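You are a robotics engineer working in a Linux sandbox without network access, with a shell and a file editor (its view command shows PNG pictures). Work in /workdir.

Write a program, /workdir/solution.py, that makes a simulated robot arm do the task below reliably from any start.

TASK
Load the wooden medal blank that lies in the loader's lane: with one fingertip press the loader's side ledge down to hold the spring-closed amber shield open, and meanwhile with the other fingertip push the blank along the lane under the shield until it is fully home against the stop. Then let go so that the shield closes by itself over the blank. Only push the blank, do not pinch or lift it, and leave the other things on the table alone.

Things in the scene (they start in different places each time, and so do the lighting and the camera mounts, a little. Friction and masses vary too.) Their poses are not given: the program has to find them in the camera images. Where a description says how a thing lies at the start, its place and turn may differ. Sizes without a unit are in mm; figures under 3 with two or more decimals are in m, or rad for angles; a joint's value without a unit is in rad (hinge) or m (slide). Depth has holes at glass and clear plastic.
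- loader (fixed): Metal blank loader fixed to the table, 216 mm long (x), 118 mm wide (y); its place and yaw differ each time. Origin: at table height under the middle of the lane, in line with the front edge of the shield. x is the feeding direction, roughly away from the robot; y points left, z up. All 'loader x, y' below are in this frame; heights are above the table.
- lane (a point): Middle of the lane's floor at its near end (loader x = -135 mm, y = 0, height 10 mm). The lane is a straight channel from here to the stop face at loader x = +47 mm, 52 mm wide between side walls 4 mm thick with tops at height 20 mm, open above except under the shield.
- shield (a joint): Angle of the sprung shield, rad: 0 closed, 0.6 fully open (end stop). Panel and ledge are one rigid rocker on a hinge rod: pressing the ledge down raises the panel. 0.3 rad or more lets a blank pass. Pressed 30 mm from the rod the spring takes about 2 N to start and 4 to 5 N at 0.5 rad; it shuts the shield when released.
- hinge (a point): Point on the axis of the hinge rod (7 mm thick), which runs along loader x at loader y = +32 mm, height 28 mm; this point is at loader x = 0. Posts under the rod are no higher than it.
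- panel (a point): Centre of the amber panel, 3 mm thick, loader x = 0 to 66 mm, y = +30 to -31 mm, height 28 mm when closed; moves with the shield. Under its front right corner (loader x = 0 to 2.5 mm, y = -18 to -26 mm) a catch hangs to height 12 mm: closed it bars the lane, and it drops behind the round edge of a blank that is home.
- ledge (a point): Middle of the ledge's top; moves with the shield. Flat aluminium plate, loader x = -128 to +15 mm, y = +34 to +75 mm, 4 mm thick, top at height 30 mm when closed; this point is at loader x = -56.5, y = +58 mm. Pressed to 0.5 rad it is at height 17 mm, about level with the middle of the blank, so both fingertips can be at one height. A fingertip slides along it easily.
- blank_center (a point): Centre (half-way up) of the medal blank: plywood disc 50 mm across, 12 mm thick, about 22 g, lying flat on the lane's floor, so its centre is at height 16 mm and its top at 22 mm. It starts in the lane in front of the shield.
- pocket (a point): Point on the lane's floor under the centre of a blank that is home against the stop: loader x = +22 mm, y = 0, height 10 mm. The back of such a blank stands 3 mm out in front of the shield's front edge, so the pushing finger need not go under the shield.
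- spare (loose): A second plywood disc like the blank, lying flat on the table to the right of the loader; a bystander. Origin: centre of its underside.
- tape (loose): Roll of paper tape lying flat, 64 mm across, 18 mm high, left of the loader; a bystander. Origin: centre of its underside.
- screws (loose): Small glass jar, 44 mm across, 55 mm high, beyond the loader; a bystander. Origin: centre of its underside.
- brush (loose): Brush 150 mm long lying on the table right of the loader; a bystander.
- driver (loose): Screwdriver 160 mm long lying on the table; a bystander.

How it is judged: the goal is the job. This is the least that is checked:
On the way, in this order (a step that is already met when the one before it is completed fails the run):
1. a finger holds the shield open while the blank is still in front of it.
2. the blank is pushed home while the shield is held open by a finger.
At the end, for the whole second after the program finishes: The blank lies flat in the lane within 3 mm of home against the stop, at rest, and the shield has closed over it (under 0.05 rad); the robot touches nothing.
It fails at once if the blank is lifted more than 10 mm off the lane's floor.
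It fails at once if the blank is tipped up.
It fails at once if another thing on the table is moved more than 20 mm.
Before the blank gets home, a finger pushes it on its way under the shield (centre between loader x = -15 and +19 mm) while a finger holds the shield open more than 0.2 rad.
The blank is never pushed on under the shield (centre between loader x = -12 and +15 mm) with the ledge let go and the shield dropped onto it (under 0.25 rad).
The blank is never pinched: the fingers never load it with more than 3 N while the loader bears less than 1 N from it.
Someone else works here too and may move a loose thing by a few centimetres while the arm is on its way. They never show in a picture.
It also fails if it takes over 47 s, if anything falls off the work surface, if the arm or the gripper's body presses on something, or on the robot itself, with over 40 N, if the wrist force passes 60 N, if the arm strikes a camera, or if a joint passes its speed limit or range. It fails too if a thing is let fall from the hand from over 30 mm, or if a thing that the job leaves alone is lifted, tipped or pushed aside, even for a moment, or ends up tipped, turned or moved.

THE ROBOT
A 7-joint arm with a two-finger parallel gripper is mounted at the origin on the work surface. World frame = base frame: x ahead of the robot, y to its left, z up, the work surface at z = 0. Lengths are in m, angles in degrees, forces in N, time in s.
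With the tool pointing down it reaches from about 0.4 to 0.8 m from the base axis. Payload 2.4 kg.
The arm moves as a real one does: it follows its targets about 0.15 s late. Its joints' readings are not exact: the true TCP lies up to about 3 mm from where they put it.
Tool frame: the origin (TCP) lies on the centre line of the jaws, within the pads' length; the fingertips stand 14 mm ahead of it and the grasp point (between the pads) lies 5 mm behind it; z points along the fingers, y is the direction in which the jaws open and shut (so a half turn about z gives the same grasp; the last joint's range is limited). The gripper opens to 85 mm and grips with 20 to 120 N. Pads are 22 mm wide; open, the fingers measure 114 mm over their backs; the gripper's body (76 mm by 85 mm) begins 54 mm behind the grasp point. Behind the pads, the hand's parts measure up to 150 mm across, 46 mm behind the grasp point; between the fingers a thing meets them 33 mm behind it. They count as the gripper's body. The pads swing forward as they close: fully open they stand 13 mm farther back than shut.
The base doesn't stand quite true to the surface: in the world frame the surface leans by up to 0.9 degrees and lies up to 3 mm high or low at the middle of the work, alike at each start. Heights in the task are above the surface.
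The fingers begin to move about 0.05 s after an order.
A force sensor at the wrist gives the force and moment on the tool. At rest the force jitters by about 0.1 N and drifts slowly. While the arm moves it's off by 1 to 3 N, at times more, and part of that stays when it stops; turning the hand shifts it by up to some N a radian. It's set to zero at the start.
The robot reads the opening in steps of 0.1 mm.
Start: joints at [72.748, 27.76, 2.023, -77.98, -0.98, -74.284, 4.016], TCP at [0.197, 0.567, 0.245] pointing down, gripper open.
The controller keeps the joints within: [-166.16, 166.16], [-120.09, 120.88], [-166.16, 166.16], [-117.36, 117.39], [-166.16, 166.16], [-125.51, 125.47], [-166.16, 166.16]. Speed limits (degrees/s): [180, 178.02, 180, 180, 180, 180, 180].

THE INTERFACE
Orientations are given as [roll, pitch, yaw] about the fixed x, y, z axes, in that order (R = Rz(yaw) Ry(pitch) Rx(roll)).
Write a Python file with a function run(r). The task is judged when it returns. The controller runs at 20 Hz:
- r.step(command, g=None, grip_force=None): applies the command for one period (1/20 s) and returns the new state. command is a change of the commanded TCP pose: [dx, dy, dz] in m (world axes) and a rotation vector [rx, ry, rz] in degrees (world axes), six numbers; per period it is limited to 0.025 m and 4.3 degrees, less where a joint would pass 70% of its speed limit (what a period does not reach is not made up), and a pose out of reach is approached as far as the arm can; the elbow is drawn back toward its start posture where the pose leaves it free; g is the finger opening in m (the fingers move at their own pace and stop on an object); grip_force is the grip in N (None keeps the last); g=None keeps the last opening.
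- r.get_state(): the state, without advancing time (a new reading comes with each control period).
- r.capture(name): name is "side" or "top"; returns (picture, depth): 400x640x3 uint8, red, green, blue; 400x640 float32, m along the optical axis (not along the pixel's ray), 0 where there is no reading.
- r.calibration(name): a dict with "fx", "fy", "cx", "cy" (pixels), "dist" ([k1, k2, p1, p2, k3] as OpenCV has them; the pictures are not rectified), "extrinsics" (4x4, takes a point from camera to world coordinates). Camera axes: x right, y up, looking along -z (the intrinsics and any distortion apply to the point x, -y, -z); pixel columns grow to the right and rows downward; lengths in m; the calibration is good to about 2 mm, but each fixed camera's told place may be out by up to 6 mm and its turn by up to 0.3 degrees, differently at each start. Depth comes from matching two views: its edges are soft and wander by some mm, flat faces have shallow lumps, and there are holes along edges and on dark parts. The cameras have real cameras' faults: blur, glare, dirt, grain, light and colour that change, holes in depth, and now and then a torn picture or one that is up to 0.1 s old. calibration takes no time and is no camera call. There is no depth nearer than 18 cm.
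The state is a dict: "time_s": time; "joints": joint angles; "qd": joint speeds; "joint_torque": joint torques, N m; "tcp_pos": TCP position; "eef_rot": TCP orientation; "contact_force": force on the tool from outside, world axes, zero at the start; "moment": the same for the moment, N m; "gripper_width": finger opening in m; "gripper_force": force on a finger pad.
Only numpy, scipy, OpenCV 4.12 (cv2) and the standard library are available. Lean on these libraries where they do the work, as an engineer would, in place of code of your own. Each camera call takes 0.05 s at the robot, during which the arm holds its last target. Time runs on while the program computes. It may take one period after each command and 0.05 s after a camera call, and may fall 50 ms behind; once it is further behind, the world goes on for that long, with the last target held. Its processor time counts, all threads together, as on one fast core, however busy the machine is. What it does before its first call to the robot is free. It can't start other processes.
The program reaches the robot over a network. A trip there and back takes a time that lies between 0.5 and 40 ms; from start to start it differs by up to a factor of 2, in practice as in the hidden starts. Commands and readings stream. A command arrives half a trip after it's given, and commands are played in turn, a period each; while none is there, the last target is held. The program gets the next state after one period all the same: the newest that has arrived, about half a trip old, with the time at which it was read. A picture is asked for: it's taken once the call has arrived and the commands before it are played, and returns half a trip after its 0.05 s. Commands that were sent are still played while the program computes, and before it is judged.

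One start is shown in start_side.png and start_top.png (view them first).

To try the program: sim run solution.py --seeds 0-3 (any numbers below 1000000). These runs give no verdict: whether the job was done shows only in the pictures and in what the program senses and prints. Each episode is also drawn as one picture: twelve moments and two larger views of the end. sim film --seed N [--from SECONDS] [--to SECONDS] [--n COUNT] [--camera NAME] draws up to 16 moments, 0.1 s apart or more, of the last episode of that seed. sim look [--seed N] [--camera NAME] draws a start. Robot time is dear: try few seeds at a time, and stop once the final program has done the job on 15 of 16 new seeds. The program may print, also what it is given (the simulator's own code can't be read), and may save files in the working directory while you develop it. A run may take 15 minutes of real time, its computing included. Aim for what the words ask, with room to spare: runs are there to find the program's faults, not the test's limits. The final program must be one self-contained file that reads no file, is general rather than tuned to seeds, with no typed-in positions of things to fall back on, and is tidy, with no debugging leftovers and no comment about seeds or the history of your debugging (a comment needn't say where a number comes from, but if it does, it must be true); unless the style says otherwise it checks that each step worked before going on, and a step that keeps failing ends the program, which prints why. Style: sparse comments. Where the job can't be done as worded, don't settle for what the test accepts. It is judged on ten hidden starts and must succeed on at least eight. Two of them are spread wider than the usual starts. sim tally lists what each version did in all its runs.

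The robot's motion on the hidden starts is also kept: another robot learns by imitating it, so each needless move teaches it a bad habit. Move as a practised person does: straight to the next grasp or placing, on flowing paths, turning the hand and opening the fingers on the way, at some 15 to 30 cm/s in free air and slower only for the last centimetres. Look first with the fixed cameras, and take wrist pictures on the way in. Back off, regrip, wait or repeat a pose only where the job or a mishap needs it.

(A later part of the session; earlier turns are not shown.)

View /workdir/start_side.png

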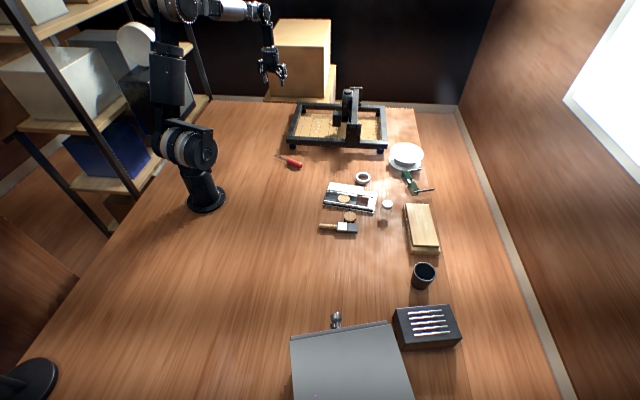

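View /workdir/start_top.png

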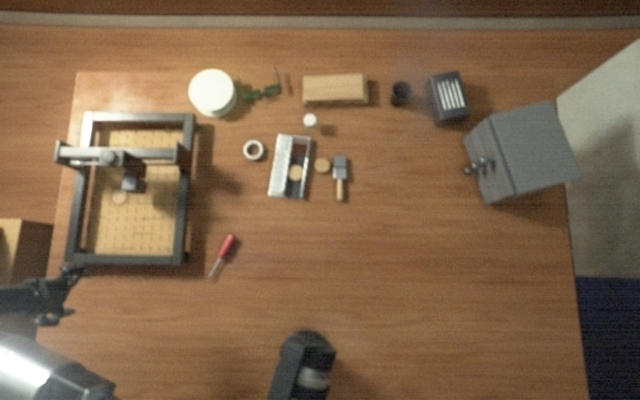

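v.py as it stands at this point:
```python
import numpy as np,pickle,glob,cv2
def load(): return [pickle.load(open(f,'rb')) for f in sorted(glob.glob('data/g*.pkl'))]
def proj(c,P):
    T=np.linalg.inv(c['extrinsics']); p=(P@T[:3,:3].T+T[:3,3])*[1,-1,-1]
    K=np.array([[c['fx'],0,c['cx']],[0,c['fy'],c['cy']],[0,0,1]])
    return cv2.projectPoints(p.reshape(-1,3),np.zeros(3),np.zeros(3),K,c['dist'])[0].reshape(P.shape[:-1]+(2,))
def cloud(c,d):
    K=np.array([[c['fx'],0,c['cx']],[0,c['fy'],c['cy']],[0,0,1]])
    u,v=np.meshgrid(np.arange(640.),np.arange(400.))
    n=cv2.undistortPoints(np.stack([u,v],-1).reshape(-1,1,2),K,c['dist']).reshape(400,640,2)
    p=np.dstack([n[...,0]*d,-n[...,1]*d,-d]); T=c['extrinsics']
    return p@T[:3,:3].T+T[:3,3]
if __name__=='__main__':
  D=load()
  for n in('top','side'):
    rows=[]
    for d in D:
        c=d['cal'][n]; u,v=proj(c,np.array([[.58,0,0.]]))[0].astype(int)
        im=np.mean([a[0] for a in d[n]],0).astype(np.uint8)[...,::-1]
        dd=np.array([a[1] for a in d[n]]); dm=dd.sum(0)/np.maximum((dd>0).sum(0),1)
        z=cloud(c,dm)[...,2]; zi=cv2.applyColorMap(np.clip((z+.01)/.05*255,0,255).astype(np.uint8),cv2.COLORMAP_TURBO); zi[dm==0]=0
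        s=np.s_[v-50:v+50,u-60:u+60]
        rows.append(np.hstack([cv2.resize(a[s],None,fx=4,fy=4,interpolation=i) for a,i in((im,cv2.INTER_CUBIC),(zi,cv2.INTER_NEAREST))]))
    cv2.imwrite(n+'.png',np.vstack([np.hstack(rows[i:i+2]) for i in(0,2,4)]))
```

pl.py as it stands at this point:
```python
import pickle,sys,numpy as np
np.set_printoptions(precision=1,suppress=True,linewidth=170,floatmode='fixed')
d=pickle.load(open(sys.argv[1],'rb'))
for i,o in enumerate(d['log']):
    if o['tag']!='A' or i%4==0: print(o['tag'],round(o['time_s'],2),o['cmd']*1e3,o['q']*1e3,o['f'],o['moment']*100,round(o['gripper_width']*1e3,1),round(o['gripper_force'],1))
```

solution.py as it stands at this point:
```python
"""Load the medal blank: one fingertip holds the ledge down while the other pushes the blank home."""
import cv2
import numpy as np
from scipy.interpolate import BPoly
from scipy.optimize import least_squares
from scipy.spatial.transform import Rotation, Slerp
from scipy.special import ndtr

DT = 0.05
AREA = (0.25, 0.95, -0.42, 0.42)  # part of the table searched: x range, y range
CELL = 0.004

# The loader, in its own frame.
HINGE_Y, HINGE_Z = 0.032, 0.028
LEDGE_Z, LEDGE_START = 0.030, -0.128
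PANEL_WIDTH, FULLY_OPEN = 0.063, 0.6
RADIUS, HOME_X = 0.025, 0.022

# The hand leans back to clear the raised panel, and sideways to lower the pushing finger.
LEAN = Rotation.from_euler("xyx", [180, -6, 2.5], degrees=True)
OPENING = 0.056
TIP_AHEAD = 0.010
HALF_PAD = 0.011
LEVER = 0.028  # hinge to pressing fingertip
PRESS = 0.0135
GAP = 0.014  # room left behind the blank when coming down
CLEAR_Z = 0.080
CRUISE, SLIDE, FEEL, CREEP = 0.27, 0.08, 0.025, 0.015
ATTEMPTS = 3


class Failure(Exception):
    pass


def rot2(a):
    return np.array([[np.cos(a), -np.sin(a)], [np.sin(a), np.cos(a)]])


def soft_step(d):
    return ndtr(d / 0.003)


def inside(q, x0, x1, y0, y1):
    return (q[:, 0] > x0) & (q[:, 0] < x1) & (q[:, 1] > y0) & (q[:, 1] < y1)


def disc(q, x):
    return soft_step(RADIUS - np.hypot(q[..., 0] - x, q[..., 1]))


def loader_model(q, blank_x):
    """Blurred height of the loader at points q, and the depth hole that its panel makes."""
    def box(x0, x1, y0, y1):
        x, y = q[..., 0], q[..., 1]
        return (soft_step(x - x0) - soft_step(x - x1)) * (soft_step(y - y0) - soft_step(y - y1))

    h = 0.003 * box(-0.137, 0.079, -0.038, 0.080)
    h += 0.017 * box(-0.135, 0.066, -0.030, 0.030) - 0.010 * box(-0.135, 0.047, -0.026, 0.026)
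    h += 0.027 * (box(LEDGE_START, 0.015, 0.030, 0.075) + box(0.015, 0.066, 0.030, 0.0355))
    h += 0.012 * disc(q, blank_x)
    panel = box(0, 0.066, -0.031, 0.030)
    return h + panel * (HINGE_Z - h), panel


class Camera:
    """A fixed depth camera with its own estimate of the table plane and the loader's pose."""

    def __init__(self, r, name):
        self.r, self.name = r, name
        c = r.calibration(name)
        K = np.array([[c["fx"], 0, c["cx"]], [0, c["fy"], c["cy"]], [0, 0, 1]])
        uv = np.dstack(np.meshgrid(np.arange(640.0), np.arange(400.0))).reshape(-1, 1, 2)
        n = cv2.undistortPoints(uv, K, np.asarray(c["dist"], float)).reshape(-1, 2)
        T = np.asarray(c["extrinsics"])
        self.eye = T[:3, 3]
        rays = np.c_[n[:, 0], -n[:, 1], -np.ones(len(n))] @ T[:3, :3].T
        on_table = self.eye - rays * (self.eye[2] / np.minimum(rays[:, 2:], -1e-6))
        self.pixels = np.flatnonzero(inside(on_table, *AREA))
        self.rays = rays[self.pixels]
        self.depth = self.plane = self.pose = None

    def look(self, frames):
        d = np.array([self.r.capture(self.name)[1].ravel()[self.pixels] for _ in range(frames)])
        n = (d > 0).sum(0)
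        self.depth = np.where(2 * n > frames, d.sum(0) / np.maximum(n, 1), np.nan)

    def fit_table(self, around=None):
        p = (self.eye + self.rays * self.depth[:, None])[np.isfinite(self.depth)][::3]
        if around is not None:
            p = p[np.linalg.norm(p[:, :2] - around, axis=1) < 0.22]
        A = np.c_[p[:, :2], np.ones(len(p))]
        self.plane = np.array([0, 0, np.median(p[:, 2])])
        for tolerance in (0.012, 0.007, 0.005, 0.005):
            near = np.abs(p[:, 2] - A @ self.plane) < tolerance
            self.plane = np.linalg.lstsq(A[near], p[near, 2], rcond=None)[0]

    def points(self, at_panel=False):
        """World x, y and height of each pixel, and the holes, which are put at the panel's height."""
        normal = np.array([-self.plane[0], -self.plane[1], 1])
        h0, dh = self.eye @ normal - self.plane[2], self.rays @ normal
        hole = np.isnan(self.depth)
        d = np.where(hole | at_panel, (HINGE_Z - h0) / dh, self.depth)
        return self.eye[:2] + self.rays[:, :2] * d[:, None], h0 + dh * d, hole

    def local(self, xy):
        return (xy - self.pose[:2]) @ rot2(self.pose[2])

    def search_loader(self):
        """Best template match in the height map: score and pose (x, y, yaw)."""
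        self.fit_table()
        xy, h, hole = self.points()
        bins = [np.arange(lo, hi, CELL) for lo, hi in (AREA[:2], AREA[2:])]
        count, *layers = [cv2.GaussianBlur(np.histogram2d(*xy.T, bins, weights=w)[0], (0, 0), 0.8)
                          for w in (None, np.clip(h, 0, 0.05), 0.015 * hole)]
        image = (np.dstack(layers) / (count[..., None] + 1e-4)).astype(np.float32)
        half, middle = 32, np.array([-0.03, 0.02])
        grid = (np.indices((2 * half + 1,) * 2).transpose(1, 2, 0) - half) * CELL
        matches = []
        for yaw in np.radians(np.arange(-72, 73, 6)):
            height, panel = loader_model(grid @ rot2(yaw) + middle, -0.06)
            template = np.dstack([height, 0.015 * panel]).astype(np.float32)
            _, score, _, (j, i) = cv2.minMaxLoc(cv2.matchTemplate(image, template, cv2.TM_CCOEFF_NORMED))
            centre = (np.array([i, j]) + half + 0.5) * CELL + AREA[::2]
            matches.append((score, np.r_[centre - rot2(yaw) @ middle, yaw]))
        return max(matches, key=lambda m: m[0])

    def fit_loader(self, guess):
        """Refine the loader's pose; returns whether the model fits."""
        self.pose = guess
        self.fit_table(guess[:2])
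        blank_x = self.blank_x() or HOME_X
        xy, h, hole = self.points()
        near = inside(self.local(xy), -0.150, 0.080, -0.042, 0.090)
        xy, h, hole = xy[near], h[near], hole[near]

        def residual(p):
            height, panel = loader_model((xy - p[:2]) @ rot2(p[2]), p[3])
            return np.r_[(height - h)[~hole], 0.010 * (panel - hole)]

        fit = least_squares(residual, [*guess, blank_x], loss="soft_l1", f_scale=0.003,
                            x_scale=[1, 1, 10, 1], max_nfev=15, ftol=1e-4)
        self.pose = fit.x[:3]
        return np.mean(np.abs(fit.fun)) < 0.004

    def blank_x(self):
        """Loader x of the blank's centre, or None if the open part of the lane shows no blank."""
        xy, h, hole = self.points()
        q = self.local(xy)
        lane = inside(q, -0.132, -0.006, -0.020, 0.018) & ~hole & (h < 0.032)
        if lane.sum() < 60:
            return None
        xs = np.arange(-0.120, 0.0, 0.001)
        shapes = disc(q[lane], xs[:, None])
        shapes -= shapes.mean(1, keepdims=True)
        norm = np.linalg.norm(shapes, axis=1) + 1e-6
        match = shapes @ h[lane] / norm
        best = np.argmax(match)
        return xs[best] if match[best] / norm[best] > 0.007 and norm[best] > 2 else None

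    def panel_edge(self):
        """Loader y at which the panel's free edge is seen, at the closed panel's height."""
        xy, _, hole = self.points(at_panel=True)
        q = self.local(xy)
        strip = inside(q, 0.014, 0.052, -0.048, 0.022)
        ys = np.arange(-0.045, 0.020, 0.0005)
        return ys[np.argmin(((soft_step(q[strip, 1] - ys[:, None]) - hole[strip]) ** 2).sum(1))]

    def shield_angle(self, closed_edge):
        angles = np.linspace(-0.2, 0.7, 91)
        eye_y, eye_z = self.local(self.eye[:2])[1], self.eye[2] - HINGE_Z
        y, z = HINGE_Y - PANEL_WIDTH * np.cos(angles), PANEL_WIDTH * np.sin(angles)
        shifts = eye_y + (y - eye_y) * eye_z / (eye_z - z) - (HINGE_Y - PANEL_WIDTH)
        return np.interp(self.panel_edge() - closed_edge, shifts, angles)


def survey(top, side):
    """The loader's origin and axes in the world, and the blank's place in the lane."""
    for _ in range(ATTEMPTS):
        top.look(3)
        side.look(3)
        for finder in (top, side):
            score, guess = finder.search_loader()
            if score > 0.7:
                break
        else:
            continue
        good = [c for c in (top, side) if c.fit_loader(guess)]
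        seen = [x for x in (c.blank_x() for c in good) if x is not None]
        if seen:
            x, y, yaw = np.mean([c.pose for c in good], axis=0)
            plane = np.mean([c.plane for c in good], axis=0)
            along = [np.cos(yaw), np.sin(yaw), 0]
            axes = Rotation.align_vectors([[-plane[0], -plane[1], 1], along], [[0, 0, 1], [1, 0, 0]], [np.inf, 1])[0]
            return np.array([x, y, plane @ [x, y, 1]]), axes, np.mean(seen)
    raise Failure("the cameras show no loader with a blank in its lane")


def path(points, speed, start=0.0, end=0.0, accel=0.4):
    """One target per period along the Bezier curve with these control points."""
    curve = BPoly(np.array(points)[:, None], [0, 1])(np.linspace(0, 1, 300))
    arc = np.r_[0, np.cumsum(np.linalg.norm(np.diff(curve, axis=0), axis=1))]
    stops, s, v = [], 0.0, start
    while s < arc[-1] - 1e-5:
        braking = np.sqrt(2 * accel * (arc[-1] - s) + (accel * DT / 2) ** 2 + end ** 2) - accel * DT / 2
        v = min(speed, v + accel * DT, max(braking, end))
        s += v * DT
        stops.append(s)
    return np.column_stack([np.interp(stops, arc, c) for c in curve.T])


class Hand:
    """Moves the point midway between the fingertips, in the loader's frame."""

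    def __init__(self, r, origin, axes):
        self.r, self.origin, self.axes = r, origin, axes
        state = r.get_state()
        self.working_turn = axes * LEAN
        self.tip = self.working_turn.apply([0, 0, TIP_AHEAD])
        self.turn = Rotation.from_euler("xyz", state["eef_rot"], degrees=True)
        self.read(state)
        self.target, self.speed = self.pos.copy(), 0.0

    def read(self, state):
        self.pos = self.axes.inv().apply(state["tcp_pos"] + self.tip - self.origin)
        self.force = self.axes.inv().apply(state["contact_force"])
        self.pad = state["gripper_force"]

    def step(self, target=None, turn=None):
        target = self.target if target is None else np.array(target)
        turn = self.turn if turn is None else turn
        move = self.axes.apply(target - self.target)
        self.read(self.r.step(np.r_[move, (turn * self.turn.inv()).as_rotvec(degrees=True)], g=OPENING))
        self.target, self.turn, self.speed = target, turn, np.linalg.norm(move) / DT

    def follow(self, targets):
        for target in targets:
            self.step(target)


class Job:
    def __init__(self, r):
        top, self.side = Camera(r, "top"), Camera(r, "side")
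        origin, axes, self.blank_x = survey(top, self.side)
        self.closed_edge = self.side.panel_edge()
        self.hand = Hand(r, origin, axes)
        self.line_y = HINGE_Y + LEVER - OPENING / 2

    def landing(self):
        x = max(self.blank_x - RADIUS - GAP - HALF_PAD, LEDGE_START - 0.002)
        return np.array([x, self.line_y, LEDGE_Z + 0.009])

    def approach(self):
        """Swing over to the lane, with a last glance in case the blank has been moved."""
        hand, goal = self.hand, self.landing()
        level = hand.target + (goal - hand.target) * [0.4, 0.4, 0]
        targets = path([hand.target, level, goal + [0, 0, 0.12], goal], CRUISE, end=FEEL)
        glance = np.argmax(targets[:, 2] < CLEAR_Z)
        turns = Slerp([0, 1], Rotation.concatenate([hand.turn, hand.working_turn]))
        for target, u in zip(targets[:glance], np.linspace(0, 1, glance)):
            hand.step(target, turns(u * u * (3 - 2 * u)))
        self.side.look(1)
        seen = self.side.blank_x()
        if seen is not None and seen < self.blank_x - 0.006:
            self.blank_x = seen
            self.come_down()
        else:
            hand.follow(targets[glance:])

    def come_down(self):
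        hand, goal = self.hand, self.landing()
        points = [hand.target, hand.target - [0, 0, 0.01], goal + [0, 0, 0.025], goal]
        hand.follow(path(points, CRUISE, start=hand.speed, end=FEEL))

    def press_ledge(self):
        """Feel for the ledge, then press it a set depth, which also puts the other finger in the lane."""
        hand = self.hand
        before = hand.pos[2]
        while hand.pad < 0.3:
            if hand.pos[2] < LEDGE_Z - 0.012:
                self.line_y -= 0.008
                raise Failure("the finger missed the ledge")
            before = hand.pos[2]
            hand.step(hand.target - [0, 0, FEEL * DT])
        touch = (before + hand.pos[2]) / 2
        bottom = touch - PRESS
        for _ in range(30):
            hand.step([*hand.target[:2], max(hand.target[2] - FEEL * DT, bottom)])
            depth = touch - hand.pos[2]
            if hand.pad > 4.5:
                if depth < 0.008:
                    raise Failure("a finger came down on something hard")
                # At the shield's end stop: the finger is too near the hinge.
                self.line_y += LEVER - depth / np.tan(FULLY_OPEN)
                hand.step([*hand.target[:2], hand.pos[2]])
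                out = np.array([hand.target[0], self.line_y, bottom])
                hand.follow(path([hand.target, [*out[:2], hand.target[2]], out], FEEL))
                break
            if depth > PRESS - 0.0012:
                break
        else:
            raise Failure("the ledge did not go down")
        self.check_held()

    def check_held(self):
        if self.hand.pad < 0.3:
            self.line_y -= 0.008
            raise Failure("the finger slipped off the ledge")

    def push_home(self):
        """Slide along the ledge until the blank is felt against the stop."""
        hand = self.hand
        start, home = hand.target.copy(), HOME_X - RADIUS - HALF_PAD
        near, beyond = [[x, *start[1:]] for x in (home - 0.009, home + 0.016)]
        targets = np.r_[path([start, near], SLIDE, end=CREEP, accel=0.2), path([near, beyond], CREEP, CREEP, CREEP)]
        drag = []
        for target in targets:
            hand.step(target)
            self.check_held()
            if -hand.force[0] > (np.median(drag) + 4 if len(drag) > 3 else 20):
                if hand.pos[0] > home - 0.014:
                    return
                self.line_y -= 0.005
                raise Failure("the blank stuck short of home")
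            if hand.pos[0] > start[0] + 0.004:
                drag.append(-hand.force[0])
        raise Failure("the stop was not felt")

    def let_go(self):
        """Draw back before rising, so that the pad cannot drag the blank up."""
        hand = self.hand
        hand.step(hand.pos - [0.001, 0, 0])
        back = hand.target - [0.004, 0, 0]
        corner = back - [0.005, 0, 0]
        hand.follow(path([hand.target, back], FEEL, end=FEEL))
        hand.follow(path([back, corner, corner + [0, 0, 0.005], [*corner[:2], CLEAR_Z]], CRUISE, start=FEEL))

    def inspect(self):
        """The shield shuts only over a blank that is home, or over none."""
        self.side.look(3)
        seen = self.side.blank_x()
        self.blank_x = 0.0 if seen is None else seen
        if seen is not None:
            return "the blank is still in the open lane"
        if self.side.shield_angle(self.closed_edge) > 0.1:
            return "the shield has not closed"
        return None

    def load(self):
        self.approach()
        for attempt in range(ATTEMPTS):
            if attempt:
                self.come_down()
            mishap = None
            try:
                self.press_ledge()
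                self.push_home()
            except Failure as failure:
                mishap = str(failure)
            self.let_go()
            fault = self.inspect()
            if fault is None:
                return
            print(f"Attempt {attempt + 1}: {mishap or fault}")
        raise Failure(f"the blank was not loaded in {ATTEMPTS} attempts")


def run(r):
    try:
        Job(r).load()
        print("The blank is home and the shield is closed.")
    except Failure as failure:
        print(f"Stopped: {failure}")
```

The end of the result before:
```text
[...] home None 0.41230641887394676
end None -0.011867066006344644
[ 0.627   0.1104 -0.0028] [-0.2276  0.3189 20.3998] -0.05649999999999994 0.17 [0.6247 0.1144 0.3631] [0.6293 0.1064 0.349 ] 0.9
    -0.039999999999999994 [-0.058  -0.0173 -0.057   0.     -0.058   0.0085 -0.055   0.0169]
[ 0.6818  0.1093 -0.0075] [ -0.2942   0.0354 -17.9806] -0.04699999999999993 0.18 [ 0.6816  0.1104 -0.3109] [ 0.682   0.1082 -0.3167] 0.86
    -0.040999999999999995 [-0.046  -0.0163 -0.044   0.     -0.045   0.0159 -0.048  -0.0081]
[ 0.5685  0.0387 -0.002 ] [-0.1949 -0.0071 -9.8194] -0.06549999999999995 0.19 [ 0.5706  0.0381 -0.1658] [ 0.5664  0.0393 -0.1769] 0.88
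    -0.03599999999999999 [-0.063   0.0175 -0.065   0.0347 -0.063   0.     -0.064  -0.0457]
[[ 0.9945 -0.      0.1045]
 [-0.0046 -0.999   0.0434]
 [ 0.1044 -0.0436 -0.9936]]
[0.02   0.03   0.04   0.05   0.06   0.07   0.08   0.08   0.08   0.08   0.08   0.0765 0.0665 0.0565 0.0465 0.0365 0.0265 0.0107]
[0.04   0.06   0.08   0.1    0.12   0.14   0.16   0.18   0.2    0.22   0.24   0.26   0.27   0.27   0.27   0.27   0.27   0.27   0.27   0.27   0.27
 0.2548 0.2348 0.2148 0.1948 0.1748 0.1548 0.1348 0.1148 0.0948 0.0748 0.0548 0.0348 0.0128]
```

```bash
cd /workdir; cat > devtail.py <<'E'

import pickle
_run=run
class Spy:
    def __init__(s,r): s.r=r; s.log=[]; s.pics=[]; s.tag='A'; s.hand=None
    def calibration(s,n): return s.r.calibration(n)
    def get_state(s): return s.r.get_state()
    def capture(s,n):
        p=s.r.capture(n); s.pics.append((s.tag,n,p)); return p
    def step(s,*a,**k):
        o=s.r.step(*a,**k); h=J[0].hand; h.read(o); s.log.append(dict(o,tag=s.tag,cmd=h.target+h.axes.inv().apply(a[0][:3]),q=h.pos,f=h.force)); return o
J=[]
def wrap(name,tag):
    f=getattr(Job,name)
    def g(self):
        J[:]=[self]; sp=self.hand.r; sp.tag=tag; b=self.blank_x
        try: return f(self)
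        finally:
            h=self.hand; ex=''
            if tag=='A': ex='blank %.3f seen %s'%(b,self.side.blank_x())
            if tag=='P': self.side.look(1)
            if tag in'PI': ex='angle %.2f'%self.side.shield_angle(self.closed_edge)
            if tag=='D': ex='first pads %s'%np.round([o['gripper_force'] for o in sp.log if o['gripper_force']>0][:3],2)
            print(tag,'t=%.2f'%sp.log[-1]['time_s'],np.round(h.pos*1e3,1),np.round(h.force,1),'pad %.2f'%h.pad,ex)
    setattr(Job,name,g)
for n,t in(('approach','A'),('press_ledge','D'),('push_home','P'),('let_go','U'),('inspect','I')): wrap(n,t)
def run(r):
    s=Spy(r); _run(s); cal={n:r.calibration(n) for n in('top','side')}
    k=int(cal['top']['extrinsics'][0][3]*1e6); print(k,J[0].hand.origin.round(3),J[0].hand.axes.as_euler('xyz',True).round(1))
    pickle.dump(dict(log=s.log,pics=s.pics,cal=cal,O=J[0].hand.origin,L=J[0].hand.axes.as_matrix()),open('data/d_%d.pkl'%k,'wb'))
E
cat solution.py devtail.py > dev.py; sim run dev.py --seeds 1-4
```

```text
seed 1: ran (9.55 s, 0.17 s of it while the program computed)
  peaks (forces smoothed over 0.04 s; joint_speed as a share of its limit): {'wrist_N': 15.65, 'joint_speed': 0.18}
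  printed:
    A t=3.56 [-106.2   32.7   46.4] [-2.2  0.3 -1. ] pad 0.00 blank -0.056 seen -0.05699999999999994
    D t=4.76 [-106.3   31.2   15.3] [-2.2 -1.6  3.7] pad 1.53 first pads [0.74 0.99 1.08]
    P t=7.01 [-13.2  31.9  14.6] [-10.8   1.9   6.5] pad 4.33 angle 0.39
    U t=8.07 [-22.9  31.5  76.3] [-2.4  1.2  0.1] pad 0.00 
    I t=8.07 [-22.9  31.5  76.3] [-2.4  1.2  0.1] pad 0.00 angle 0.03
    The blank is home and the shield is closed.
    251122 [ 0.626  0.111 -0.003] [-0.2  0.3 20.5]
seed 2: ran (9.77 s, 0.15 s of it while the program computed)
  peaks (forces smoothed over 0.04 s; joint_speed as a share of its limit): {'wrist_N': 13.38, 'joint_speed': 0.19}
  printed:
    A t=3.98 [-96.7  33.4  48.5] [-0.4 -0.2 -0.5] pad 0.00 blank -0.046 seen -0.04699999999999993
    D t=5.23 [-96.3  31.6  14.1] [-1.2 -2.2  3.5] pad 1.43 first pads [0.79 0.94 1.01]
    P t=7.18 [-15.9  32.1  13.6] [-8.2  0.2  5.5] pad 3.61 angle 0.32
    U t=8.25 [-25.8  32.9  75.4] [-1.1 -0.7  0.3] pad 0.00 
    I t=8.25 [-25.8  32.9  75.4] [-1.1 -0.7  0.3] pad 0.00 angle 0.03
    The blank is home and the shield is closed.
    248943 [ 0.646 -0.07  -0.   ] [ -0.2  -0.2 -18.5]
seed 3: ran (9.46 s, 0.17 s of it while the program computed)
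  peaks (forces smoothed over 0.04 s; joint_speed as a share of its limit): {'wrist_N': 17.14, 'joint_speed': 0.19}
  printed:
    A t=3.86 [-112.8   32.6   48.8] [ 0.  -0.6 -0.8] pad 0.00 blank -0.063 seen -0.06599999999999995
    D t=4.96 [-112.7   31.2   18. ] [-0.1 -2.6  4.6] pad 1.84 first pads [1.1  1.2  1.31]
    P t=6.96 [-18.3  32.   17.5] [-9.4  1.3  7.4] pad 4.55 angle 0.42
    U t=7.97 [-28.   31.7  74.2] [-0.1 -0.6 -0. ] pad 0.00 
    I t=7.97 [-28.   31.7  74.2] [-0.1 -0.6 -0. ] pad 0.00 angle 0.05
    The blank is home and the shield is closed.
    277878 [ 0.658 -0.015 -0.005] [-0.6  0.2  3.6]
seed 4: ran (9.34 s, 0.19 s of it while the program computed)
  peaks (forces smoothed over 0.04 s; joint_speed as a share of its limit): {'wrist_N': 15.34, 'joint_speed': 0.15}
  printed:
    A t=3.58 [-97.3  33.   47.2] [ 0.1  3.1 -0.1] pad 0.00 blank -0.047 seen -0.04299999999999993
    D t=4.58 [-96.7  31.5  19.5] [-1.   1.4  4.2] pad 1.81 first pads [1.05 1.17 1.28]
    P t=6.83 [-11.5  32.   18.8] [-8.8  3.6  7. ] pad 4.51 angle 0.42
    U t=7.85 [-21.9  33.1  74.7] [-0.   2.8  0.4] pad 0.00 
    I t=7.85 [-21.9  33.1  74.7] [-0.   2.8  0.4] pad 0.00 angle 0.03
    The blank is home and the shield is closed.
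    267834 [ 0.68   0.11  -0.007] [ -0.2   0.  -18.3]
seed 1 drawn, picture: /workdir/pics/film_11_1.png
seed 2 drawn, picture: /workdir/pics/film_11_2.png
seed 3 drawn, picture: /workdir/pics/film_11_3.png
seed 4 drawn, picture: /workdir/pics/film_11_4.png
4 run
```

```bash
cd /workdir; cat > v3.py <<'E'
from v import *; import sys
import matplotlib
E
cat > v3.py <<'E'
from v import *; import sys
rows=[]
for k in sys.argv[1:]:
    d=pickle.load(open('data/d_%s.pkl'%k,'rb')); c=d['cal']['side']; S=[p for p in d['pics'] if p[1]=='side']
    u,v=proj(c,(d['O']+d['L']@[-.02,.02,.03])[None])[0].astype(int); s=np.s_[v-35:v+35,u-45:u+45]
    sel=[S[0],S[3]]+[p for p in S if p[0]=='P'][-1:]+[S[-1]]
    rows.append(np.hstack([cv2.resize(p[2][0][s][...,::-1],None,fx=5,fy=5,interpolation=cv2.INTER_CUBIC) for p in sel]))
cv2.imwrite('a.png',np.vstack(rows))
E
python v3.py 251122 248943 277878 267834; python pl.py data/d_248943.pkl
```

View /workdir/a.png

```text
A 0.61 [-625.3  461.0  238.7] [-626.1  461.6  238.7] [ 0.0 -0.1 -0.1] [-0.1 -0.4 -0.4] 85.4 0.0
A 0.81 [-614.4  452.2  238.6] [-624.6  460.5  239.0] [-0.3  0.4  0.6] [2.7 1.9 0.6] 61.4 0.0
A 1.01 [-591.1  433.3  238.0] [-610.1  448.6  238.9] [-0.4  0.3  0.5] [1.1 3.1 1.3] 55.9 0.0
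A 1.21 [-555.4  404.3  236.0] [-583.5  427.4  238.4] [-1.0 -0.5  0.2] [ 2.6  1.3 -0.3] 55.9 0.0
A 1.41 [-513.6  370.4  232.2] [-545.8  397.1  236.3] [ 0.6 -1.1 -1.1] [-1.3  0.4 -0.9] 55.9 0.0
A 1.61 [-471.9  336.5  227.0] [-504.1  363.3  232.4] [ 0.4 -0.1  0.0] [-0.2  3.2 -0.2] 55.9 0.0
A 1.81 [-430.3  302.8  220.4] [-462.5  329.4  226.9] [ 0.2  0.1 -0.9] [ 1.8  1.1 -0.6] 55.9 0.0
A 2.01 [-388.8  269.1  212.3] [-420.9  295.8  219.6] [-1.7 -0.4 -0.7] [-2.4 -0.1 -0.1] 55.9 0.0
A 2.21 [-347.5  235.6  202.8] [-379.5  262.2  211.0] [-0.7  0.4 -0.4] [-2.7  3.7 -1.1] 55.9 0.0
A 2.41 [-306.5  202.4  191.6] [-338.3  228.9  202.2] [-1.4 -0.0  0.2] [-0.7  2.3 -0.2] 55.9 0.0
A 2.61 [-265.8  169.4  178.4] [-297.5  195.7  190.5] [-1.0 -0.4 -0.1] [-1.6  6.0 -0.4] 55.9 0.0
A 2.81 [-225.7  136.8  162.8] [-258.0  161.7  175.9] [-1.6 -1.3 -1.2] [-1.7  5.4 -1.3] 55.9 0.0
A 3.01 [-186.4  104.9  143.9] [-218.1  129.3  159.7] [-1.2 -1.2  0.1] [ 0.3  6.7 -2.1] 55.9 0.0
A 3.21 [-148.7   74.4  120.3] [-178.5   96.0  140.5] [-0.9 -1.7  0.0] [-1.5  7.7 -1.6] 55.9 0.0
A 3.41 [-116.8   48.5   90.5] [-141.6   66.1  115.5] [-1.2 -0.8  0.6] [-1.9  6.6 -0.4] 55.9 0.0
A 3.68 [-100.4   35.1   61.7] [-110.7   40.0   81.9] [-1.1 -1.9  0.8] [-0.3  8.3 -1.7] 55.9 0.0
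A 3.88 [-96.6  32.1  42.5] [-99.4  34.3  58.3] [-1.2 -0.7  0.1] [-0.9  7.5 -0.8] 55.9 0.0
D 4.03 [-96.5  32.0  37.8] [-96.4  33.1  44.9] [-0.1 -1.0 -0.7] [ 0.0  6.1 -0.7] 55.9 0.0
D 4.08 [-96.5  32.0  36.5] [-96.5  32.7  42.3] [-0.5 -1.2 -0.3] [-1.5  6.1 -0.5] 55.9 0.0
D 4.13 [-96.5  32.0  35.2] [-96.5  32.6  40.5] [-1.1 -1.1  0.0] [ 0.3  8.4 -1.2] 55.9 0.0
D 4.18 [-96.5  32.0  34.0] [-96.4  32.5  39.1] [-1.5 -1.1  0.4] [-0.1  7.4 -2.7] 55.9 0.0
D 4.23 [-96.5  32.0  32.7] [-96.2  32.6  38.0] [-1.2 -0.9  0.3] [ 0.2  7.5 -2.0] 55.9 0.0
D 4.28 [-96.5  32.0  31.5] [-96.2  32.6  36.7] [-0.7 -0.6  0.3] [-1.2  7.6 -2.1] 55.9 0.0
D 4.33 [-96.5  32.0  30.2] [-96.2  32.6  35.5] [-0.5 -0.7  0.0] [-0.6  8.0  0.5] 55.9 0.0
D 4.38 [-96.5  32.0  29.0] [-96.2  32.5  34.1] [-0.8 -0.8  0.2] [ 1.1  7.2 -2.3] 55.9 0.0
D 4.43 [-96.5  32.0  27.7] [-96.3  32.4  32.8] [-0.8 -0.7  0.2] [-0.5  8.9 -1.5] 55.9 0.0
D 4.48 [-96.5  32.0  26.5] [-96.3  32.4  31.4] [-1.1 -0.6  0.4] [-0.3  5.2 -0.7] 55.9 0.0
D 4.53 [-96.5  32.0  25.2] [-96.4  32.3  30.0] [-1.3 -0.8  0.4] [ 0.2  8.0 -1.6] 55.9 0.0
D 4.58 [-96.5  32.0  24.0] [-96.4  32.2  28.7] [-1.0 -0.7  0.4] [-0.9  8.5 -1.3] 55.9 0.0
D 4.63 [-96.5  32.0  22.7] [-96.4  32.2  27.4] [-0.9 -0.8  0.4] [-0.3  7.7 -2.6] 55.9 0.0
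D 4.68 [-96.5  32.0  21.5] [-96.4  32.1  26.1] [-1.1 -0.9  2.0] [ 9.6  5.9 -0.5] 55.9 0.8
D 4.73 [-96.5  32.0  20.2] [-96.4  32.2  25.0] [-1.0 -0.6  2.3] [13.1 11.0  1.7] 55.9 0.9
D 4.78 [-96.5  32.0  19.0] [-96.3  32.2  23.8] [-1.3 -0.6  2.0] [13.3 11.8  1.2] 55.9 1.0
D 4.83 [-96.5  32.0  17.7] [-96.3  32.2  22.5] [-1.3 -0.5  2.3] [10.9 11.5  0.6] 55.9 1.1
D 4.88 [-96.5  32.0  16.5] [-96.4  32.1  21.2] [-1.1 -1.0  2.6] [10.0 12.4  1.2] 55.9 1.2
D 4.93 [-96.5  32.0  15.2] [-96.4  32.0  20.0] [-1.7 -1.3  2.5] [ 8.1 14.3  2.9] 55.9 1.2
D 4.98 [-96.5  32.0  14.0] [-96.4  31.9  18.7] [-1.6 -1.7  2.2] [ 1.0 18.8 -0.0] 55.9 1.3
D 5.03 [-96.5  32.0  13.3] [-96.4  31.7  17.4] [-2.0 -1.9  2.6] [-7.8 19.6 -0.4] 55.9 1.3
D 5.08 [-96.5  32.0  13.3] [-96.4  31.5  16.2] [-1.5 -2.4  2.9] [-13.4  20.7  -0.7] 55.9 1.4
D 5.13 [-96.5  32.0  13.3] [-96.3  31.5  15.2] [-1.4 -2.5  3.1] [-12.1  14.2  -2.0] 55.9 1.4
D 5.18 [-96.5  32.0  13.3] [-96.3  31.5  14.5] [-1.2 -2.3  3.1] [-11.5  12.0  -2.7] 55.9 1.4
D 5.23 [-96.5  32.0  13.3] [-96.3  31.6  14.1] [-1.2 -2.2  3.5] [-10.6  11.4  -1.4] 55.9 1.4
P 5.28 [-96.0  32.0  13.3] [-96.3  31.7  13.8] [-1.0 -2.3  3.7] [-13.0   6.8  -1.1] 55.9 1.4
P 5.33 [-95.0  32.0  13.3] [-96.3  31.7  13.5] [-0.9 -2.2  3.5] [-12.9   3.5  -3.6] 55.9 1.4
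P 5.38 [-93.5  32.0  13.3] [-96.2  31.7  13.3] [-1.7 -2.1  3.6] [-6.6 13.7 -2.7] 55.9 1.5
P 5.43 [-91.5  32.0  13.3] [-96.2  31.7  13.0] [-2.6 -1.6  3.8] [ 5.1 30.0  3.0] 55.9 1.5
P 5.48 [-89.0  32.0  13.3] [-96.0  31.7  12.9] [-3.8 -1.1  3.1] [20.7 42.6  8.1] 55.9 1.5
P 5.53 [-86.0  32.0  13.3] [-95.0  32.0  13.2] [-4.5 -0.4  3.0] [33.5 46.8  8.1] 55.9 1.4
P 5.58 [-82.5  32.0  13.3] [-92.8  32.5  13.5] [-4.6  0.2  3.1] [36.1 43.1  9.6] 55.9 1.4
P 5.63 [-78.5  32.0  13.3] [-89.8  32.8  13.9] [-3.9  0.0  2.8] [38.7 41.1  8.3] 55.9 1.4
P 5.68 [-74.5  32.0  13.3] [-86.5  32.9  14.0] [-3.3 -0.0  2.5] [39.3 39.9  9.3] 55.9 1.4
P 5.73 [-70.5  32.0  13.3] [-82.9  32.8  14.1] [-3.2 -0.2  2.8] [40.7 40.8  9.4] 55.9 1.4
P 5.78 [-66.5  32.0  13.3] [-79.0  32.7  14.0] [-3.7  0.2  3.1] [39.9 43.0  8.0] 55.9 1.4
P 5.83 [-62.5  32.0  13.3] [-75.0  32.5  13.9] [-3.6  0.4  2.9] [42.3 39.8  8.9] 55.9 1.5
P 5.88 [-58.5  32.0  13.3] [-71.0  32.4  13.8] [-3.2 -0.4  2.7] [41.5 40.3  8.9] 55.9 1.5
P 5.93 [-54.5  32.0  13.3] [-67.0  32.3  13.8] [-3.8 -0.6  2.3] [41.0 41.0  9.2] 55.9 1.5
P 5.98 [-50.5  32.0  13.3] [-63.0  32.2  13.7] [-3.6  0.2  2.6] [42.2 39.7 11.3] 55.9 1.5
P 6.03 [-46.5  32.0  13.3] [-59.0  32.1  13.7] [-4.1  0.4  3.1] [40.4 40.4  8.7] 55.9 1.5
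P 6.08 [-42.5  32.0  13.3] [-55.0  32.1  13.8] [-4.1  0.0  2.7] [40.3 42.5  9.8] 55.9 1.5
P 6.13 [-38.5  32.0  13.3] [-51.0  32.0  13.8] [-3.7 -0.1  2.7] [41.6 40.1  7.7] 55.9 1.5
P 6.18 [-34.7  32.0  13.3] [-46.9  32.0  13.8] [-3.9  0.5  2.6] [41.0 41.3  9.9] 55.9 1.4
P 6.23 [-31.5  32.0  13.3] [-43.0  32.0  13.8] [-3.4 -0.0  2.6] [40.5 42.4  8.8] 55.9 1.4
P 6.28 [-28.7  32.0  13.3] [-39.0  32.0  13.8] [-3.4 -0.3  2.4] [41.1 39.0  9.7] 55.9 1.4
P 6.33 [-26.4  32.0  13.3] [-35.4  32.0  13.8] [-3.3  0.2  2.4] [40.9 40.2  9.4] 55.9 1.4
P 6.38 [-24.7  32.0  13.3] [-32.1  32.0  13.8] [-3.7  0.1  2.3] [38.6 39.6 10.0] 55.9 1.4
P 6.43 [-23.4  32.0  13.3] [-29.4  32.0  13.8] [-3.4  0.2  2.5] [38.1 39.4  8.9] 55.9 1.4
P 6.48 [-23.0  32.0  13.3] [-27.1  32.0  13.8] [-3.6  0.3  2.7] [39.4 40.3  7.6] 55.9 1.4
P 6.53 [-22.2  32.0  13.3] [-25.3  32.0  13.7] [-2.9 -0.1  2.6] [40.5 39.3  8.0] 55.9 1.4
P 6.58 [-21.5  32.0  13.3] [-24.1  32.0  13.8] [-3.4 -0.1  2.4] [41.4 40.0  9.5] 55.9 1.4
P 6.63 [-20.7  32.0  13.3] [-23.3  32.0  13.8] [-3.9 -0.1  2.5] [40.8 41.3  9.9] 55.9 1.4
P 6.68 [-20.0  32.0  13.3] [-22.6  32.0  13.8] [-3.8  0.1  2.3] [40.5 39.4  8.5] 55.9 1.4
P 6.73 [-19.2  32.0  13.3] [-21.8  32.0  13.9] [-3.4  0.2  2.4] [39.5 39.7  7.5] 55.9 1.4
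P 6.78 [-18.5  32.0  13.3] [-21.0  32.0  14.0] [-3.3  0.0  2.4] [38.5 41.5  9.5] 55.9 1.4
P 6.83 [-17.8  32.0  13.3] [-20.2  32.1  14.0] [-3.3  0.0  2.8] [39.5 39.7  8.1] 55.9 1.4
P 6.88 [-17.0  32.0  13.3] [-19.4  32.1  14.0] [-3.3  0.1  2.9] [39.3 40.9  9.4] 55.9 1.4
P 6.93 [-16.2  32.0  13.3] [-18.6  32.1  14.0] [-3.5  0.1  2.9] [39.8 40.6  8.1] 55.9 1.4
P 6.98 [-15.5  32.0  13.3] [-17.9  32.1  14.0] [-3.5  0.0  2.8] [38.7 40.2  8.9] 55.9 1.4
P 7.03 [-14.8  32.0  13.3] [-17.1  32.1  14.0] [-3.7  0.1  2.7] [40.2 42.2  8.4] 55.9 1.4
P 7.08 [-14.0  32.0  13.3] [-16.4  32.1  13.9] [-4.7  0.1  3.0] [47.4 57.4  5.9] 55.9 2.0
P 7.13 [-13.2  32.0  13.3] [-16.1  32.1  13.8] [-6.1  0.1  3.9] [52.5 81.9  4.2] 55.9 2.7
P 7.18 [-12.5  32.0  13.3] [-15.9  32.1  13.6] [-8.2  0.2  5.5] [ 60.3 111.4  -2.0] 55.9 3.6
U 7.3 [-16.9  32.1  13.6] [-15.5  32.1  13.4] [-11.9   0.0   8.4] [ 72.1 169.1 -13.4] 55.9 5.5
U 7.35 [-17.9  32.1  13.6] [-15.4  32.1  13.4] [-12.0  -0.3   8.8] [ 62.7 172.2 -11.9] 55.9 5.5
U 7.4 [-19.1  32.1  13.6] [-15.6  32.1  13.4] [-8.4  0.9  7.4] [ 66.9 106.0 -10.6] 55.9 4.6
U 7.45 [-20.4  32.1  13.6] [-15.8  32.0  13.6] [-4.6  1.5  5.2] [61.1 41.1 -9.2] 55.9 3.6
U 7.5 [-20.9  32.1  13.6] [-16.0  32.0  13.8] [-1.3  1.8  2.9] [ 53.1 -12.8 -11.4] 55.9 2.7
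U 7.55 [-23.0  32.1  14.3] [-16.5  31.8  14.1] [0.7 1.4 2.4] [ 37.0 -44.5  -8.6] 55.9 1.8
U 7.6 [-24.4  32.1  17.2] [-17.4  31.5  14.4] [1.7 0.9 2.6] [ 23.0 -53.4  -9.0] 55.9 1.4
U 7.65 [-25.0  32.1  21.4] [-19.0  31.1  14.8] [1.6 0.3 2.2] [ 19.4 -52.2  -8.2] 55.9 1.4
U 7.7 [-25.4  32.1  26.6] [-20.8  30.9  15.9] [1.3 0.5 1.4] [ 17.6 -44.3  -8.5] 55.9 1.3
U 7.75 [-25.6  32.1  32.8] [-22.5  30.9  18.3] [0.9 0.1 0.8] [ 15.3 -35.2  -6.5] 55.9 1.1
U 7.8 [-25.8  32.1  40.1] [-24.1  30.9  22.0] [-0.1 -0.4  1.1] [  7.9 -22.6  -5.2] 55.9 0.8
U 7.85 [-25.8  32.1  48.3] [-25.1  30.9  27.0] [-1.1 -1.7 -0.3] [-2.4  6.0 -0.9] 55.9 0.0
U 7.9 [-25.9  32.1  55.8] [-26.2  30.8  32.8] [-1.5 -1.8 -0.3] [ 0.7  6.4 -0.6] 55.9 0.0
U 7.95 [-25.9  32.1  62.3] [-27.2  30.8  39.3] [-1.7 -1.5 -0.5] [ 2.1  9.0 -1.0] 55.9 0.0
U 8.0 [-25.9  32.1  67.8] [-27.2  31.0  46.8] [-1.2 -0.9  0.4] [ 1.2  6.6 -0.9] 55.9 0.0
U 8.05 [-25.9  32.1  72.2] [-26.6  31.4  54.4] [-1.1 -0.4  0.6] [ 1.1  7.8 -1.8] 55.9 0.0
U 8.1 [-25.9  32.1  75.7] [-26.0  31.8  61.4] [-0.3 -0.9  1.4] [ 1.7  5.9 -1.6] 55.9 0.0
U 8.15 [-25.9  32.1  78.2] [-25.7  32.2  67.3] [-0.6 -1.4  0.6] [ 0.1  4.3 -1.9] 55.9 0.0
U 8.2 [-25.9  32.1  79.7] [-25.6  32.5  72.0] [-0.8 -1.0  0.4] [ 0.7  4.1 -0.6] 55.9 0.0
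U 8.25 [-25.9  32.1  80.0] [-25.8  32.9  75.4] [-1.1 -0.7  0.3] [-1.2  7.1 -3.6] 55.9 0.0
```

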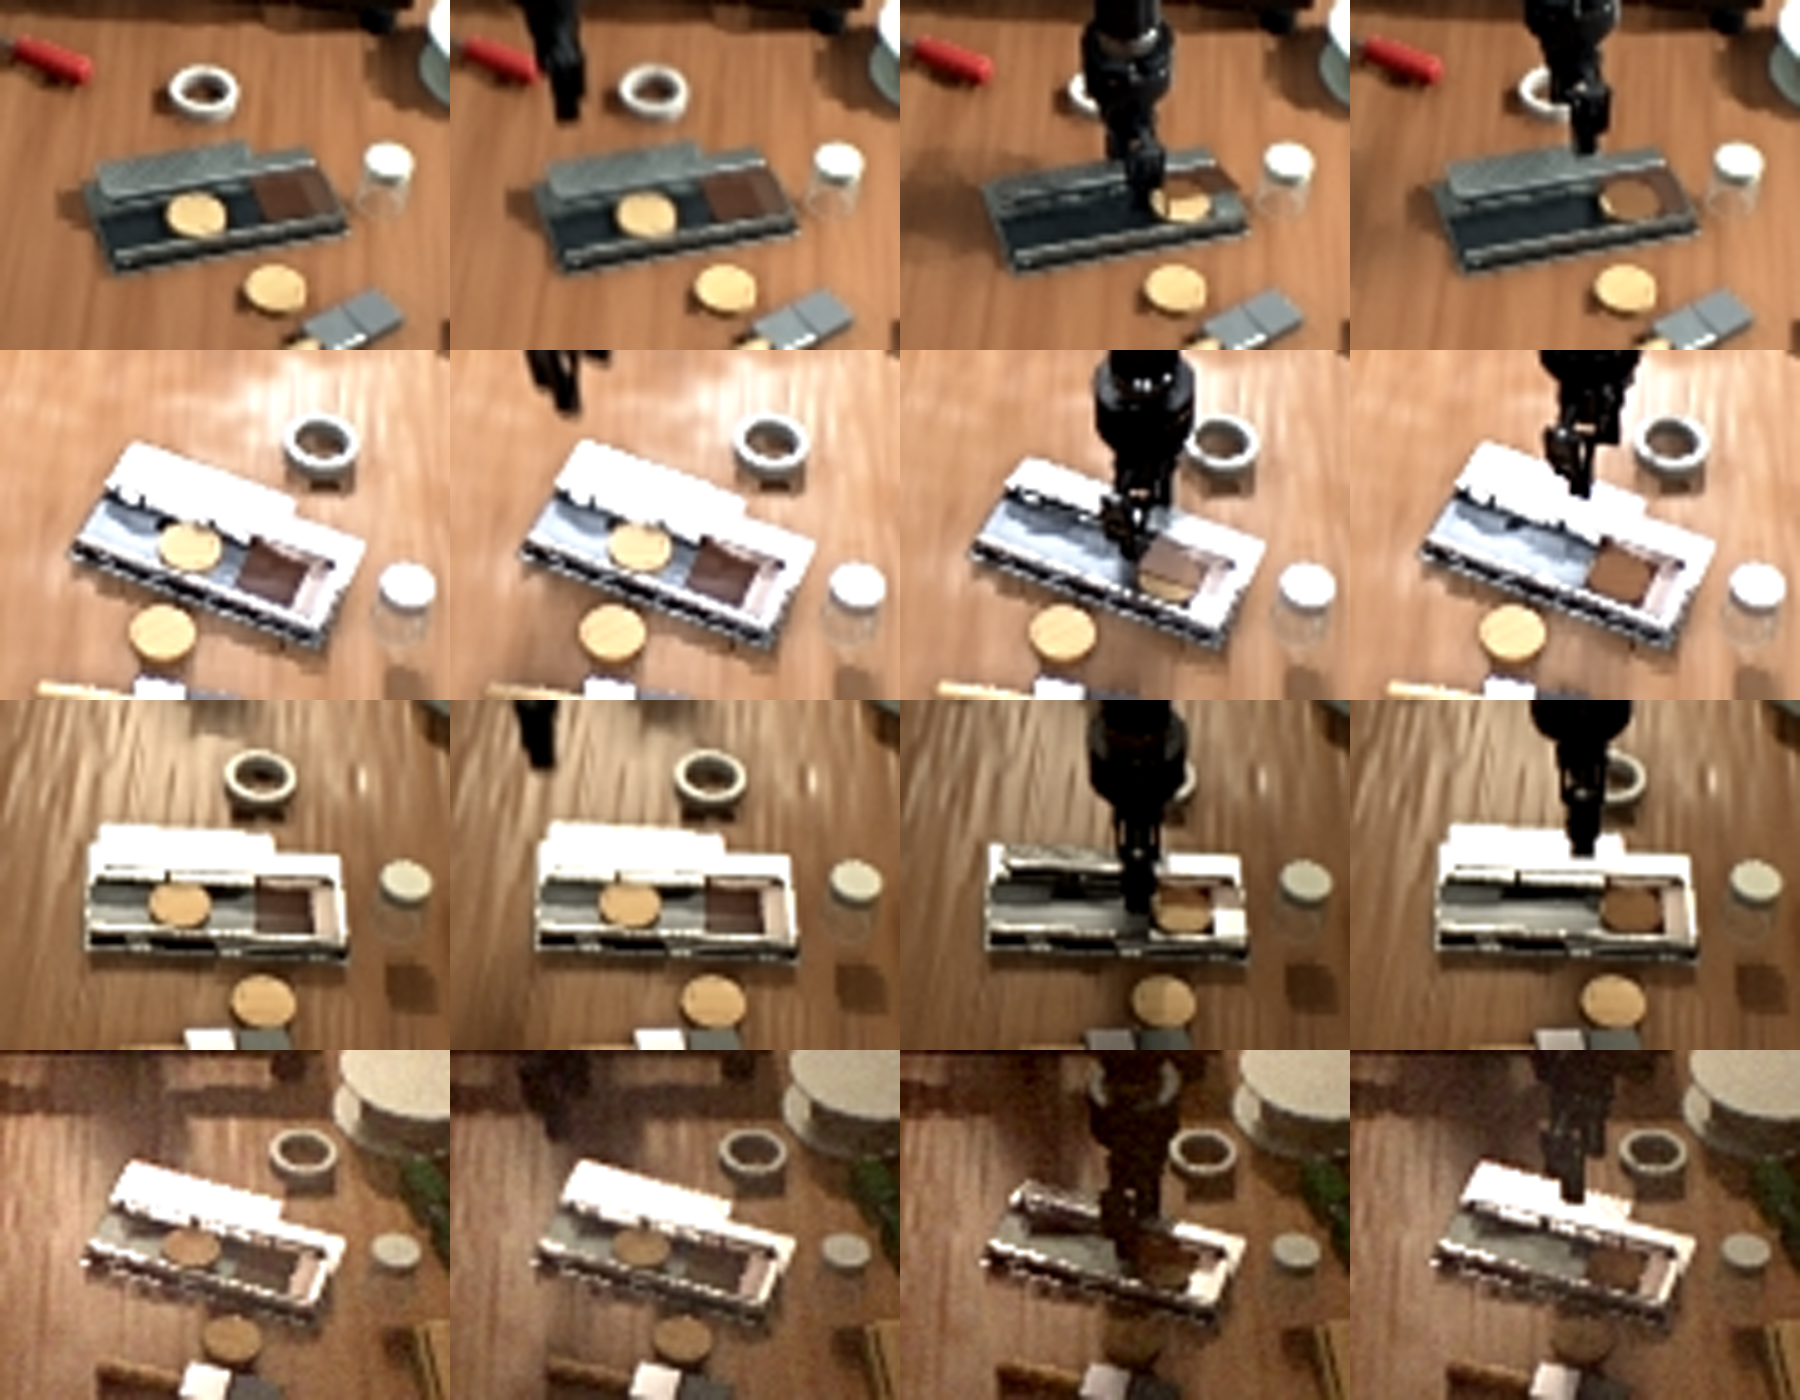

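```bash
cd /workdir; python - <<'E'
s=open('solution.py').read()
def rep(a,b):
    global s
    assert s.count(a)==1,a
    s=s.replace(a,b)
rep("OPENING = 0.056\n","OPENING = 0.054\nLINE_Y = 0.030  # puts the right finger mid-lane and the left one on the ledge\n")
rep("LEVER = 0.028  # hinge to pressing fingertip\nPRESS = 0.0135","LEVER = 0.028  # hinge to where the fingertip bears\nPRESS = 0.0145")
rep("self.line_y = HINGE_Y + LEVER - OPENING / 2","self.line_y = LINE_Y")
rep("np.median(drag) + 4 if","np.median(drag) + 3 if")
rep("""        bottom = touch - PRESS
""","""        bottom, light = touch - PRESS, hand.force[2]
""")
rep("if hand.pad > 4.5:","if hand.pad > 4.5 or hand.force[2] > light + 15:")
rep('''        hand.step(hand.pos - [0.001, 0, 0])
        back = hand.target - [0.004, 0, 0]
        corner = back - [0.005, 0, 0]
        hand.follow(path([hand.target, back], FEEL, end=FEEL))
        hand.follow(path([back, corner, corner + [0, 0, 0.005], [*corner[:2], CLEAR_Z]], CRUISE, start=FEEL))
''','''        corner = hand.pos
        if pushing:
            hand.step(hand.pos - [0.002, 0, 0])
            corner = hand.target - [0.008, 0, 0]
            hand.follow(path([hand.target, hand.target - [0.004, 0, 0]], FEEL, end=FEEL))
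        hand.follow(path([hand.target, corner, corner + [0, 0, 0.005], [*corner[:2], CLEAR_Z]], CRUISE, start=FEEL))
''')
rep("def let_go(self):","def let_go(self, pushing):")
rep('''            mishap = None
            try:
                self.press_ledge()
''','''            mishap, pushing = None, False
            try:
                self.press_ledge()
                pushing = True
''')
rep("self.let_go()","self.let_go(pushing)")
open('solution.py','w').write(s)
d=open('devtail.py').read().replace("def g(self):","def g(self,*a):").replace("return f(self)","return f(self,*a)")
open('devtail.py','w').write(d)
E
mk(){ cat solution.py devtail.py > $1; echo "$2" >> $1; }
mk inA.py "LINE_Y-=0.011"; mk inB.py "LINE_Y+=0.012"
mk inC.py "
_a=Job.approach
def a(s):
    s.blank_x+=.03; b=s.side.blank_x; s.side.blank_x=lambda:None; _a(s); s.side.blank_x=b
Job.approach=a"
mk inD.py "
_a=Job.approach
def a(s):
    s.blank_x+=.03; _a(s)
Job.approach=a"
sim run inA.py --seeds 4; cp data/d_267834.pkl data/A.pkl; sim run inB.py --seeds 2;  sim run inC.py --seeds 3; sim run inD.py --seeds 5
```

```text
seed 4: ran (9.89 s, 0.19 s of it while the program computed)
  peaks (forces smoothed over 0.04 s; joint_speed as a share of its limit): {'wrist_N': 19.5, 'joint_speed': 0.15}
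  printed:
    A t=3.58 [-97.4  20.1  48.8] [ 0.1  3.1 -0. ] pad 0.00 blank -0.047 seen -0.04299999999999993
    D t=5.18 [-96.2  27.3  20.2] [0.2 1.3 5.7] pad 2.32 first pads [0.03 2.13 2.45]
    P t=7.38 [-11.8  30.4  17.9] [-7.8  4.3  6.4] pad 4.01 angle 0.47
    U t=8.40 [-22.1  31.3  74.6] [-0.7  2.7  0. ] pad 0.00 
    I t=8.40 [-22.1  31.3  74.6] [-0.7  2.7  0. ] pad 0.00 angle 0.04
    The blank is home and the shield is closed.
    267834 [ 0.68   0.11  -0.007] [ -0.2   0.  -18.3]
seed 4 drawn, picture: /workdir/pics/film_12_4.png
1 run
seed 2: ran (12.42 s, 0.2 s of it while the program computed)
  peaks (forces smoothed over 0.04 s; joint_speed as a share of its limit): {'wrist_N': 12.22, 'joint_speed': 0.19}
  printed:
    A t=4.03 [-98.5  42.9  46.7] [ 0.  -0.9 -0.7] pad 0.00 blank -0.048 seen -0.04699999999999993
    D t=5.08 [-98.4  42.   17.3] [-0.8 -0.8 -0.4] pad 0.00 first pads []
    U t=5.83 [-97.9  42.1  76. ] [-1.  -0.7  0.5] pad 0.00 
    I t=5.83 [-97.9  42.1  76. ] [-1.  -0.7  0.5] pad 0.00 angle -0.01
    Attempt 1: the finger missed the ledge
    D t=7.89 [-96.7  33.7  13.4] [-1.1 -2.4  3.3] pad 1.42 first pads [0.88 0.94 1.  ]
    P t=9.84 [-15.7  34.1  12.6] [-7.4  0.2  4.8] pad 3.25 angle 0.36
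    U t=10.91 [-25.3  33.7  75.4] [-0.8 -1.2  0.5] pad 0.00 
    I t=10.91 [-25.3  33.7  75.4] [-0.8 -1.2  0.5] pad 0.00 angle 0.02
    The blank is home and the shield is closed.
    248943 [ 0.647 -0.071 -0.   ] [ -0.2  -0.2 -18.4]
seed 2 drawn, picture: /workdir/pics/film_13_2.png
1 run
seed 3: ran (11.75 s, 0.17 s of it while the program computed)
  peaks (forces smoothed over 0.04 s; joint_speed as a share of its limit): {'wrist_N': 32.44, 'joint_speed': 0.18}
  printed:
    A t=3.91 [-83.   31.4  49.1] [ 0.5 -0.5 -0.3] pad 0.00 blank -0.033 seen None
    D t=4.66 [-82.6  30.1  25.1] [-3.1  0.9 15.6] pad 8.01 first pads [0.34 1.26 1.39]
    U t=5.36 [-82.2  29.7  76.1] [ 0.4 -1.   0.3] pad 0.00 
    I t=5.36 [-82.2  29.7  76.1] [ 0.4 -1.   0.3] pad 0.00 angle 0.01
    Attempt 1: a finger came down on something hard
    D t=7.30 [-112.6   29.2   18.2] [-0.3 -2.7  5.3] pad 2.14 first pads [0.34 1.26 1.39]
    P t=9.25 [-18.5  30.   17.7] [-8.4  1.4  6.6] pad 3.98 angle 0.47
    U t=10.26 [-28.3  29.3  74.5] [ 0.2 -1.6  0.3] pad 0.00 
    I t=10.26 [-28.3  29.3  74.5] [ 0.2 -1.6  0.3] pad 0.00 angle 0.00
    The blank is home and the shield is closed.
    277878 [ 0.658 -0.015 -0.005] [-0.6  0.2  3.6]
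seed 3 drawn, picture: /workdir/pics/film_14_3.png
1 run
seed 5: ran (9.62 s, 0.19 s of it while the program computed)
  peaks (forces smoothed over 0.04 s; joint_speed as a share of its limit): {'wrist_N': 15.79, 'joint_speed': 0.18}
  printed:
    A t=3.60 [-111.4   30.    49.4] [ 1.  -0.5 -0.2] pad 0.00 blank -0.035 seen -0.06299999999999994
    D t=4.85 [-112.6   29.8   14.5] [ 1.3 -1.7  5.5] pad 2.13 first pads [1.24 1.34 1.47]
    P t=7.05 [-14.9  30.   14. ] [-6.1  1.3  7.2] pad 4.07 angle 0.44
    U t=8.12 [-24.7  29.7  75.7] [ 1.8 -0.8  0.3] pad 0.00 
    I t=8.12 [-24.7  29.7  75.7] [ 1.8 -0.8  0.3] pad 0.00 angle 0.02
    The blank is home and the shield is closed.
    254991 [ 0.569  0.039 -0.002] [-0.2 -0.1 -9.1]
seed 5 drawn, picture: /workdir/pics/film_15_5.png
1 run
```

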